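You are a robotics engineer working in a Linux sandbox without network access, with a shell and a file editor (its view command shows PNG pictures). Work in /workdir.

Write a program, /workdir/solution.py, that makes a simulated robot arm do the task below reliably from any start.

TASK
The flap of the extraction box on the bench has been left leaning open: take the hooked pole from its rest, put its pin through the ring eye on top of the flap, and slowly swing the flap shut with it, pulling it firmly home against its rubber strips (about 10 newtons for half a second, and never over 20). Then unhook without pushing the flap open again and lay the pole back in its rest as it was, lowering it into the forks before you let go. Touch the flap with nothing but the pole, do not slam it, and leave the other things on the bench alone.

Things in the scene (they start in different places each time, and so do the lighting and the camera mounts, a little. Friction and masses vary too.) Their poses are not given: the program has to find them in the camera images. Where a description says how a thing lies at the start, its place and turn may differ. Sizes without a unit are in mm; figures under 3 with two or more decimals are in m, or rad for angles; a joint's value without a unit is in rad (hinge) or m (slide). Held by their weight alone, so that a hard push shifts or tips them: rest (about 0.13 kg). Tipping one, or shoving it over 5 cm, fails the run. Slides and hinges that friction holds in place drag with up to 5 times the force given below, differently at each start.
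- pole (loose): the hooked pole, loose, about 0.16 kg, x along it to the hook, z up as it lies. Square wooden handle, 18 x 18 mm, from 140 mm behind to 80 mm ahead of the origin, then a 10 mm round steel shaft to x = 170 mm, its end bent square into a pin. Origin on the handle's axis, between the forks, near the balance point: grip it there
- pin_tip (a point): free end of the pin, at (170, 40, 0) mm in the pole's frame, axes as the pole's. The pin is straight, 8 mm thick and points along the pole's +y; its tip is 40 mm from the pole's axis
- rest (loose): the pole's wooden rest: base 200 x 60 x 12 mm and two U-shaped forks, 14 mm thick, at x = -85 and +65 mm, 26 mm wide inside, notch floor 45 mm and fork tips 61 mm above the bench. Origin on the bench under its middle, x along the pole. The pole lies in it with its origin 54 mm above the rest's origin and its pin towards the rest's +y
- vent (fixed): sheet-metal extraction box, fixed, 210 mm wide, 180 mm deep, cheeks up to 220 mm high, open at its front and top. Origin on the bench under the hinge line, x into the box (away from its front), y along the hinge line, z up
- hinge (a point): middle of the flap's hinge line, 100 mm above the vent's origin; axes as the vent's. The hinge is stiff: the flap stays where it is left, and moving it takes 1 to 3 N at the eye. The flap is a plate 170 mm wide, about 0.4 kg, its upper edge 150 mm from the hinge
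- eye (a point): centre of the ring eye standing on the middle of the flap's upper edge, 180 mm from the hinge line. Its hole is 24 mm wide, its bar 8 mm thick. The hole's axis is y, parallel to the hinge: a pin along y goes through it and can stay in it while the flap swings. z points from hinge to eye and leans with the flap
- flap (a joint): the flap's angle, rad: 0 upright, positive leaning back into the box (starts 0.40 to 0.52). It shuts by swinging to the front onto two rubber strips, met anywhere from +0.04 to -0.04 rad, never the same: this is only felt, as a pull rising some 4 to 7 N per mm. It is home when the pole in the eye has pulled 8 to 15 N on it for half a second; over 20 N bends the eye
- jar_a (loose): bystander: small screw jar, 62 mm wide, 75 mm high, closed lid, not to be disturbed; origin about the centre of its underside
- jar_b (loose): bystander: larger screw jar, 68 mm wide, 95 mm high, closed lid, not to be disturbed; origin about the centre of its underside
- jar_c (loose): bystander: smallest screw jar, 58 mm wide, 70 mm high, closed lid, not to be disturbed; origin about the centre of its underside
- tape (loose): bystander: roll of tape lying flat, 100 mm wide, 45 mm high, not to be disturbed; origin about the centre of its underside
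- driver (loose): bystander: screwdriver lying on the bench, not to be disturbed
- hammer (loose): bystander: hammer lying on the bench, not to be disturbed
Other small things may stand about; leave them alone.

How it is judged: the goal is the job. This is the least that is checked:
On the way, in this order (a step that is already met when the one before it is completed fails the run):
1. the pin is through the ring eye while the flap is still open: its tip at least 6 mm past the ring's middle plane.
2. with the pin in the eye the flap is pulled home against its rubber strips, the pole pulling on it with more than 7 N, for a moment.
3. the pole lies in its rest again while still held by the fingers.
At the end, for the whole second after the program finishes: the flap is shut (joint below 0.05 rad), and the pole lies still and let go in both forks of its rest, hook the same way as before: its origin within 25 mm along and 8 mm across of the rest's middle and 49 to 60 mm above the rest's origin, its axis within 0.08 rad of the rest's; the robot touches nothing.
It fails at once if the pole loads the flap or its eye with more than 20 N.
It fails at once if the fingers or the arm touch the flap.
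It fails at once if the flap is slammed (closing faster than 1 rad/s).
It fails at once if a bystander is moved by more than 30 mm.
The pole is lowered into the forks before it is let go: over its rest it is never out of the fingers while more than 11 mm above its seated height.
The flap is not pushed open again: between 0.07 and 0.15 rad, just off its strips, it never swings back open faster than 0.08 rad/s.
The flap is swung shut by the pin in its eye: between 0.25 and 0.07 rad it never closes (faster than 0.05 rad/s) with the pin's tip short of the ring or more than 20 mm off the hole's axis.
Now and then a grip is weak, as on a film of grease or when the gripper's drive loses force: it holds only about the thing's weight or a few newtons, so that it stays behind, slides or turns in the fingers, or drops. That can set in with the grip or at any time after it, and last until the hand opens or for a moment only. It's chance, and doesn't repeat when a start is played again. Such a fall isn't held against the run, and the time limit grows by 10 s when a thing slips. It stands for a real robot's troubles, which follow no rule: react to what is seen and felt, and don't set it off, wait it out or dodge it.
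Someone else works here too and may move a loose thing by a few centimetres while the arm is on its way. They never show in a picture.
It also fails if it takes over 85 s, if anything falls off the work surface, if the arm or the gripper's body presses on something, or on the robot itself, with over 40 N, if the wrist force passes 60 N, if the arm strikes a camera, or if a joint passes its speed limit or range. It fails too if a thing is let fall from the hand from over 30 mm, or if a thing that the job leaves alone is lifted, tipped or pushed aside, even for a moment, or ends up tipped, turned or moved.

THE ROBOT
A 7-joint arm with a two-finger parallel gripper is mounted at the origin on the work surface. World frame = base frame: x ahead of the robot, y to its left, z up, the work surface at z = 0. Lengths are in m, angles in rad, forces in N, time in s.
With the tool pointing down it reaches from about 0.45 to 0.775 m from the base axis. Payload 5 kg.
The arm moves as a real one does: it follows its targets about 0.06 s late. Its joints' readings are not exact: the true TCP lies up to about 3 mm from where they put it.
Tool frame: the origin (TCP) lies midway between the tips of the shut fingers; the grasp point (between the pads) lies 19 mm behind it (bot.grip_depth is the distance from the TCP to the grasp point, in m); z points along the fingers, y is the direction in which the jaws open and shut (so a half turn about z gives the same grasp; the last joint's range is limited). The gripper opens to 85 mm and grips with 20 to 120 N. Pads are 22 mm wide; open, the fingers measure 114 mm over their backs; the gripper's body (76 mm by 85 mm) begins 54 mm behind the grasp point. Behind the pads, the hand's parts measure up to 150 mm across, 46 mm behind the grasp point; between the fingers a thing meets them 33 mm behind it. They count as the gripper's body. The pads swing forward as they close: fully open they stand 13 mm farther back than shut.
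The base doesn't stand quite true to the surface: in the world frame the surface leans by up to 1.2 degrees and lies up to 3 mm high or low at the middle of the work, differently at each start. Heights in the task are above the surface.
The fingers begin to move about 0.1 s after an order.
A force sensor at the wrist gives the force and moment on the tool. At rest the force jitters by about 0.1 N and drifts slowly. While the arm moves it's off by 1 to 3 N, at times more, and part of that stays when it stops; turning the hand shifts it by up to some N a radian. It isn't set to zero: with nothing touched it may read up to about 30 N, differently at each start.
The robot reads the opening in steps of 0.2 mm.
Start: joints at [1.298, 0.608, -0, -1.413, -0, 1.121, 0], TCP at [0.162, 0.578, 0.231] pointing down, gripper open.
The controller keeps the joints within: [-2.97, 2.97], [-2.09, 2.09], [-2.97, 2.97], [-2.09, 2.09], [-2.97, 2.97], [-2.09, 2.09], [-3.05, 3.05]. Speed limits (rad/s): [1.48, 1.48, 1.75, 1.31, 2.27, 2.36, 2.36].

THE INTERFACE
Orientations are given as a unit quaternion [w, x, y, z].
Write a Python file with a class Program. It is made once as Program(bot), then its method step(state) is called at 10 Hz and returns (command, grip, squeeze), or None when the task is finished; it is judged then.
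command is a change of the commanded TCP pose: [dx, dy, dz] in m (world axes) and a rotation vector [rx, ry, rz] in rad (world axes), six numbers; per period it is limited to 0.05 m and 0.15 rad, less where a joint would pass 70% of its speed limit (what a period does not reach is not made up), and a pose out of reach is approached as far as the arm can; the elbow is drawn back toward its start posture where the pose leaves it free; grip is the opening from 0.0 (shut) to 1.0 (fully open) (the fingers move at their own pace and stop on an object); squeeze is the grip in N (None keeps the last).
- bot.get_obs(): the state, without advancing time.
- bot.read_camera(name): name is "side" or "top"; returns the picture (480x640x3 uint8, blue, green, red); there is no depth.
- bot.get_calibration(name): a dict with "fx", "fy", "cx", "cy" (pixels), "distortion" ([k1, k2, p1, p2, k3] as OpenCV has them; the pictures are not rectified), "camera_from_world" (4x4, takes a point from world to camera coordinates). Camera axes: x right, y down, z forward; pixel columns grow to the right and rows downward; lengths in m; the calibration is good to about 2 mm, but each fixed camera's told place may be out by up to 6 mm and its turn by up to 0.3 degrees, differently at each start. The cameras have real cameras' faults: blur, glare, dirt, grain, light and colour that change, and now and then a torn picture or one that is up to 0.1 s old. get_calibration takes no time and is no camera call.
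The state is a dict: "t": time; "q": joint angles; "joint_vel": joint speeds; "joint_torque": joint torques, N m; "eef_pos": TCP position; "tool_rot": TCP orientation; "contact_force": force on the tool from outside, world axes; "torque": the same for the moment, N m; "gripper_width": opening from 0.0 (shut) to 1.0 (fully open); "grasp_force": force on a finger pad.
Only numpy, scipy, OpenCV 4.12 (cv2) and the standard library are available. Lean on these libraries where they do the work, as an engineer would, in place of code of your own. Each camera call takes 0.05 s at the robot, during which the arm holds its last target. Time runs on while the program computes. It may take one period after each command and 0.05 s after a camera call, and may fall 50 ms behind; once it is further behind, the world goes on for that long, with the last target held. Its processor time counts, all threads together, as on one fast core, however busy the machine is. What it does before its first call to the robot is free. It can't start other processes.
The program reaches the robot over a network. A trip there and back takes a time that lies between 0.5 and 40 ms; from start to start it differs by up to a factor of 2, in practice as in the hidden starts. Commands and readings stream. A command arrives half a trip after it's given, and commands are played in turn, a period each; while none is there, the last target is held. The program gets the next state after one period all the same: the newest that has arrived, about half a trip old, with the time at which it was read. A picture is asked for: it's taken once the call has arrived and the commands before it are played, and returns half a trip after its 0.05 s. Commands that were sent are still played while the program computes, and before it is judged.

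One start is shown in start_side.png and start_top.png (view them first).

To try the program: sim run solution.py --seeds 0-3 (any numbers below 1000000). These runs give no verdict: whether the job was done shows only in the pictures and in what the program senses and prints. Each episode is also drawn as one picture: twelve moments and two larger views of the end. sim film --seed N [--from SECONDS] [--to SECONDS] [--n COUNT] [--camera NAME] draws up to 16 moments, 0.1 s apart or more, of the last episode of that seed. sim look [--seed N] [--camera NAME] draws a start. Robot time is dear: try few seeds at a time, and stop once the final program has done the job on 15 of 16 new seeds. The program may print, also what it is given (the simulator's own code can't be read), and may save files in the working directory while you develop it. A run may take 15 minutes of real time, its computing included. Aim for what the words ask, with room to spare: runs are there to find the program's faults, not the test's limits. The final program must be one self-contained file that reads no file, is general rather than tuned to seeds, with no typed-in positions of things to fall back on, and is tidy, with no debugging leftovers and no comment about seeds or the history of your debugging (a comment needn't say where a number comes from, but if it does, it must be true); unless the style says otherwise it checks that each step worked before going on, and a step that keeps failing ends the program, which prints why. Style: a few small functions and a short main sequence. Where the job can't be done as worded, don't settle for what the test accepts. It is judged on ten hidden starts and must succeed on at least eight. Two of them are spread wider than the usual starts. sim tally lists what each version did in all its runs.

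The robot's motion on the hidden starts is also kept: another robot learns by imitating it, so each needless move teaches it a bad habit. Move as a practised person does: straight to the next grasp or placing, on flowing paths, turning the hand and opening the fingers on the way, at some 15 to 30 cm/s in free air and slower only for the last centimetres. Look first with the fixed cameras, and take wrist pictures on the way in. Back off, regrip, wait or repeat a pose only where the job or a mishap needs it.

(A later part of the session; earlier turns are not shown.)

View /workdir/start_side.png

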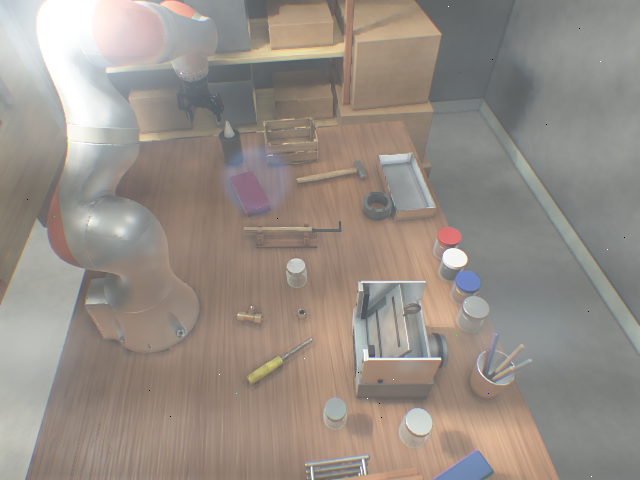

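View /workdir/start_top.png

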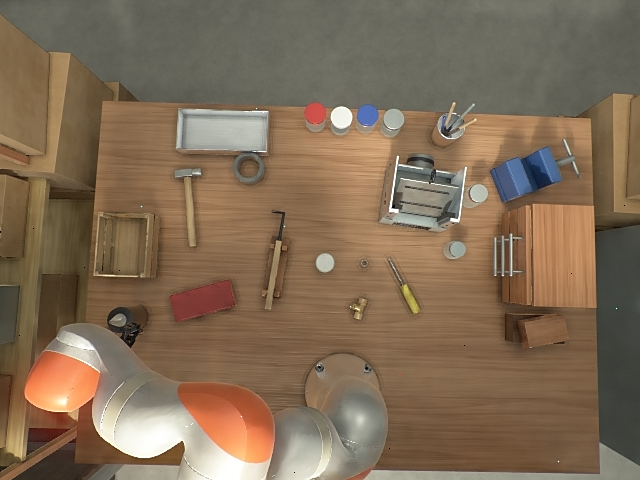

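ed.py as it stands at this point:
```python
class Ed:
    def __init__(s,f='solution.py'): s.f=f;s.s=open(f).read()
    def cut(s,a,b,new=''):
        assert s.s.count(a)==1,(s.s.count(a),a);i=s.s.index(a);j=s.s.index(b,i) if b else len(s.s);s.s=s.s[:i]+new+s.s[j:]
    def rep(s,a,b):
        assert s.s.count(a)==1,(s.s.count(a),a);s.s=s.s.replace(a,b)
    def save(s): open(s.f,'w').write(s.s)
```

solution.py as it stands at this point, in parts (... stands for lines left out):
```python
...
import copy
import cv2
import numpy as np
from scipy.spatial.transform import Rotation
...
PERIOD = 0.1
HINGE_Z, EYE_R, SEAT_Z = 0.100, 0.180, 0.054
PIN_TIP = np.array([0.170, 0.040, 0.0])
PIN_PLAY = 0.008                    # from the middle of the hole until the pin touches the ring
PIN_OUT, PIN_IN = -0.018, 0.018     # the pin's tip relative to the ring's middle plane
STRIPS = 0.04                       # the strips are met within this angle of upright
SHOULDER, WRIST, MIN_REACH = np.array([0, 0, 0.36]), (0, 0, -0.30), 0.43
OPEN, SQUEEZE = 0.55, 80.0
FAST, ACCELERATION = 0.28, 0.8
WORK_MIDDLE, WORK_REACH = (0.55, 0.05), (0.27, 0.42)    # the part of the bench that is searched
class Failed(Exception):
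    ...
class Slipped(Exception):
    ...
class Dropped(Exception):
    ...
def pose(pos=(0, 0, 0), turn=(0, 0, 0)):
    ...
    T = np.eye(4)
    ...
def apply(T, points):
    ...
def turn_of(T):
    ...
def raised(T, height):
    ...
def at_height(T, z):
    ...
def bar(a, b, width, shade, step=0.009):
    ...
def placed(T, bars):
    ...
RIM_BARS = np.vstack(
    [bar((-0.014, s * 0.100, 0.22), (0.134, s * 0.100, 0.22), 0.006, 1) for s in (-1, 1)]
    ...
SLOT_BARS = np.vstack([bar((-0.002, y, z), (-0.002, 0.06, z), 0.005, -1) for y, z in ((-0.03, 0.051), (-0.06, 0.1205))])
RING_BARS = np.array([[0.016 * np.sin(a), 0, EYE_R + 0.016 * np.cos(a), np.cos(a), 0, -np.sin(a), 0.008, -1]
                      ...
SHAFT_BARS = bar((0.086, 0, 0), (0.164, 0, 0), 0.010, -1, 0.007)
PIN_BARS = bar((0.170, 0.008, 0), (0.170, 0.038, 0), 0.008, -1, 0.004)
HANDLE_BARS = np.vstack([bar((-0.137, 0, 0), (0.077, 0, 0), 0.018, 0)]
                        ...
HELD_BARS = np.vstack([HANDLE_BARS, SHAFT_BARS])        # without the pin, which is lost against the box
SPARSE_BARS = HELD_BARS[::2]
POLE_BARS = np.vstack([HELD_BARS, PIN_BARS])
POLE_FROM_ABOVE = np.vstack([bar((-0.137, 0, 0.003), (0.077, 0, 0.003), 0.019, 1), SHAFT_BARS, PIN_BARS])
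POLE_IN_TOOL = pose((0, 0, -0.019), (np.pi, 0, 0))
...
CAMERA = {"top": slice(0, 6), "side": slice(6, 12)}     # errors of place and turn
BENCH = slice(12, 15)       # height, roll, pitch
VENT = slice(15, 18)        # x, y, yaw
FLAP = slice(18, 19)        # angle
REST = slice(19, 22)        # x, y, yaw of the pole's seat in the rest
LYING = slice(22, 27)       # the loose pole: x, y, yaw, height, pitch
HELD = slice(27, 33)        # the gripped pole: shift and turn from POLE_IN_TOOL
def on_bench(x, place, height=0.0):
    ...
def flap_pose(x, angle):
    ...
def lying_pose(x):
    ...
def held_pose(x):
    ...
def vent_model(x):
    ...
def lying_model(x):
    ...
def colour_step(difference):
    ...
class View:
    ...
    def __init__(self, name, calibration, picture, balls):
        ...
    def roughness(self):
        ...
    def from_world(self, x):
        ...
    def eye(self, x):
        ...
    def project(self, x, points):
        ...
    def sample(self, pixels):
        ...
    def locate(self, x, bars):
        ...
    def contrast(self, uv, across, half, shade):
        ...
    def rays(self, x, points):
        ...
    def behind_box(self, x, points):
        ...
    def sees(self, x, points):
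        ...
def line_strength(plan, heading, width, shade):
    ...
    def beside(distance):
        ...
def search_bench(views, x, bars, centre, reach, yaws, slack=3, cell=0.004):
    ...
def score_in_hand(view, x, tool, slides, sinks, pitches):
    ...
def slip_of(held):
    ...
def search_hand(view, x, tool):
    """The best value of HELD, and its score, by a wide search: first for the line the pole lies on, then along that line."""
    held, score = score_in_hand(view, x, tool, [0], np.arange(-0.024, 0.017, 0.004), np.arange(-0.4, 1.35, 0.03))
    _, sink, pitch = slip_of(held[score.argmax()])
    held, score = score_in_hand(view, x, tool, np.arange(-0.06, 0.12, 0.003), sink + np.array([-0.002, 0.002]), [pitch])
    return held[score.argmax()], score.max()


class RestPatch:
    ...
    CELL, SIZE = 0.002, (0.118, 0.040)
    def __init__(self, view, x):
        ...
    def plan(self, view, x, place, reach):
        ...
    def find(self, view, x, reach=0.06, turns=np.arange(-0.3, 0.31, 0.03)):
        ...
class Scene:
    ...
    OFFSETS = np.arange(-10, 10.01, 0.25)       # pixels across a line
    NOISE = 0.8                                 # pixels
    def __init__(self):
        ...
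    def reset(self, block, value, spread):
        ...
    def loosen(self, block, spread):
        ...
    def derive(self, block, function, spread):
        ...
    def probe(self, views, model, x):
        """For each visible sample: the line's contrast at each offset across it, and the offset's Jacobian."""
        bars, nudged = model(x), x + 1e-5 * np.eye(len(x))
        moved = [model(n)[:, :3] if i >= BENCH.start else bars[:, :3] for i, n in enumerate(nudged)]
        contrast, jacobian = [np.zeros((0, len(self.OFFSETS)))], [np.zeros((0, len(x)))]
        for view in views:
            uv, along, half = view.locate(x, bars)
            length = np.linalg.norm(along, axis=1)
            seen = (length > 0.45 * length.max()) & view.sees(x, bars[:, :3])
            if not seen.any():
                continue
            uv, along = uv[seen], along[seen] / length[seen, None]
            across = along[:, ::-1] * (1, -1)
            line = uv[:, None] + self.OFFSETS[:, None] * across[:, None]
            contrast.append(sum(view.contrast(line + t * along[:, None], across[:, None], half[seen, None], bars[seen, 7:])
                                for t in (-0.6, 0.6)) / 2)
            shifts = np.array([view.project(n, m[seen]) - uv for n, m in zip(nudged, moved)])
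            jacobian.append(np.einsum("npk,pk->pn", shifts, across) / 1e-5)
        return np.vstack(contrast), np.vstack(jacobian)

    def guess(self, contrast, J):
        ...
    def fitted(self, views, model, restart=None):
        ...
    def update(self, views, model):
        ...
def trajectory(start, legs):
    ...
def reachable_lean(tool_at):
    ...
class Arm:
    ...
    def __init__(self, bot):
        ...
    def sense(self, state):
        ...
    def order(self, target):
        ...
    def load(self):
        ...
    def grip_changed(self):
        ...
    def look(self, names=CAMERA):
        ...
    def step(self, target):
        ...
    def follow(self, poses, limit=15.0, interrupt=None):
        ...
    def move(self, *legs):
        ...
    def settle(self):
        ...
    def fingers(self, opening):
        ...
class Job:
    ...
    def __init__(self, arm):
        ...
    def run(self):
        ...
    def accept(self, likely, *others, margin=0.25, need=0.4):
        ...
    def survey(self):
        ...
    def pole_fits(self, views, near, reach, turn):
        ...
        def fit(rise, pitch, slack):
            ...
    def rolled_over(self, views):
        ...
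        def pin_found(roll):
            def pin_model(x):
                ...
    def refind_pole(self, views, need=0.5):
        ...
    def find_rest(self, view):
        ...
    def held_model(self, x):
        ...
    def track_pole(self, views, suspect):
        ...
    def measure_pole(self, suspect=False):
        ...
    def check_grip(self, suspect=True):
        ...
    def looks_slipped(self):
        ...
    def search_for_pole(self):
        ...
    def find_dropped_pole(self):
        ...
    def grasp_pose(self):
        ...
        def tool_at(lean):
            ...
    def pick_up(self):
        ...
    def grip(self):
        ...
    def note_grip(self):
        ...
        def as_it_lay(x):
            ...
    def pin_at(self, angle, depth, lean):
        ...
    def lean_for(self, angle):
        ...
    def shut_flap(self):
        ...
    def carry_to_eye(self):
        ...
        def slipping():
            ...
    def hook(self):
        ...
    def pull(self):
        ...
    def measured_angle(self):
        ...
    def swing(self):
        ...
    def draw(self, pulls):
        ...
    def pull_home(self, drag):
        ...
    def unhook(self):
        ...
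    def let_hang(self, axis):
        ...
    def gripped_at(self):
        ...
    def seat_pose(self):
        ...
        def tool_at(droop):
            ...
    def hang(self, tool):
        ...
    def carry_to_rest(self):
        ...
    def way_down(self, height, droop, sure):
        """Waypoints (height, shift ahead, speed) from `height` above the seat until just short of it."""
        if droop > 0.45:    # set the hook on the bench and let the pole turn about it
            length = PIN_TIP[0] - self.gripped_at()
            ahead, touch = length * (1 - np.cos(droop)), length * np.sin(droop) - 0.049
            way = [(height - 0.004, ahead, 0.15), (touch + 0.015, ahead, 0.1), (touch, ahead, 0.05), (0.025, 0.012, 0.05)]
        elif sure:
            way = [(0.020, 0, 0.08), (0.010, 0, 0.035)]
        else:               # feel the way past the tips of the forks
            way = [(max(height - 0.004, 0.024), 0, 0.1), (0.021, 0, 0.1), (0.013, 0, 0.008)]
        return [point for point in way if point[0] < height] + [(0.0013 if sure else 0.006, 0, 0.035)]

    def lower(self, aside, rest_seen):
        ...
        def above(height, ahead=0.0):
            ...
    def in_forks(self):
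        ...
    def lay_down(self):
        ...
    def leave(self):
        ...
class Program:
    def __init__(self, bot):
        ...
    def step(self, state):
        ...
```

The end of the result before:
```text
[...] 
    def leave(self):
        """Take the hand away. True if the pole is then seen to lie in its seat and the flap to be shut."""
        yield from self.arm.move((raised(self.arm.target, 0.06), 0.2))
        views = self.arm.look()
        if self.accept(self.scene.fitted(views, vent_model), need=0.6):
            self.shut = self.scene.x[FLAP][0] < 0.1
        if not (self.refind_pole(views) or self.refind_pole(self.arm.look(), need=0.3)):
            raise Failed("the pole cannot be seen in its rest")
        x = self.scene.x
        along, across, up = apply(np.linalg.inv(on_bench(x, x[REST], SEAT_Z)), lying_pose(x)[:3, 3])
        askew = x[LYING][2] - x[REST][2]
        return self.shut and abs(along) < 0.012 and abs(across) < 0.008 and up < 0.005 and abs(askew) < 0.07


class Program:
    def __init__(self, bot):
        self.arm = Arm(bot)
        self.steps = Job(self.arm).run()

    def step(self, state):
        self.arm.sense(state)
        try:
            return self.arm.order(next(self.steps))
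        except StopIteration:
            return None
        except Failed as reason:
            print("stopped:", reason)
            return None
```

```bash
cd /workdir && python3 - <<'P'
from ed import Ed
for f in ('solution.py','dbg.py'):
    e=Ed(f)
    e.rep('"""The best value of HELD, and its score, by a wide search: first for the line the pole lies on, then along that line."""','"""The best value of HELD, and its score, by a wide search: for the line the pole lies on, then along it."""')
    e.rep('''            contrast.append(sum(view.contrast(line + t * along[:, None], across[:, None], half[seen, None], bars[seen, 7:])
                                for t in (-0.6, 0.6)) / 2)
''','''            shape = across[:, None], half[seen, None], bars[seen, 7:]
            contrast.append(sum(view.contrast(line + t * along[:, None], *shape) for t in (-0.6, 0.6)) / 2)
''')
    e.rep('''(touch + 0.015, ahead, 0.1), (touch, ahead, 0.05), (0.025, 0.012, 0.05)]''','''(touch + 0.015, ahead, 0.1), (touch, ahead, 0.05),
                   (0.025, 0.012, 0.05)]''')
    e.save()
P
awk 'length>120' solution.py
python3 - <<'P'
import re,collections,ast
s=open('/workdir/solution.py').read()
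c=collections.Counter(re.findall(r'[A-Za-z_]\w*',s))
t=ast.parse(s)
for n in ast.walk(t):
    if isinstance(n,(ast.FunctionDef,ast.ClassDef)) and c[n.name]<2: print(n.name)
    if isinstance(n,ast.Name) and isinstance(n.ctx,ast.Store) and c[n.id]<2: print(n.id)
    if isinstance(n,ast.Attribute) and isinstance(n.ctx,ast.Store) and c[n.attr]<2: print(n.attr)
P
sim run solution.py --seeds 200-203
```

```text
Program
seed 200: ran (22.52 s, 0.84 s of it while the program computed)
  peaks (forces smoothed over 0.04 s; joint_speed as a share of its limit): {'wrist_N': 13.88, 'joint_speed': 0.35}
  printed:
    done: flap pulled home with 10.6 N, pole back in its rest
seed 201: ran (23.1 s, 0.77 s of it while the program computed)
  peaks (forces smoothed over 0.04 s; joint_speed as a share of its limit): {'wrist_N': 12.47, 'joint_speed': 0.33}
  printed:
    done: flap pulled home with 10.5 N, pole back in its rest
seed 202: ran (26.19 s, 0.86 s of it while the program computed)
  peaks (forces smoothed over 0.04 s; joint_speed as a share of its limit): {'wrist_N': 11.53, 'joint_speed': 0.35}
  printed:
    done: flap pulled home with 10.5 N, pole back in its rest
seed 203: ran (26.91 s, 0.8 s of it while the program computed)
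  peaks (forces smoothed over 0.04 s; joint_speed as a share of its limit): {'wrist_N': 19.75, 'joint_speed': 0.37}
  printed:
    done: flap pulled home with 10.4 N, pole back in its rest
seed 200 drawn, picture: /workdir/pics/film_63_200.png
seed 201 drawn, picture: /workdir/pics/film_63_201.png
seed 202 drawn, picture: /workdir/pics/film_63_202.png
seed 203 drawn, picture: /workdir/pics/film_63_203.png
4 run
```

View /workdir/pics/film_63_203.png

View /workdir/pics/film_63_202.png

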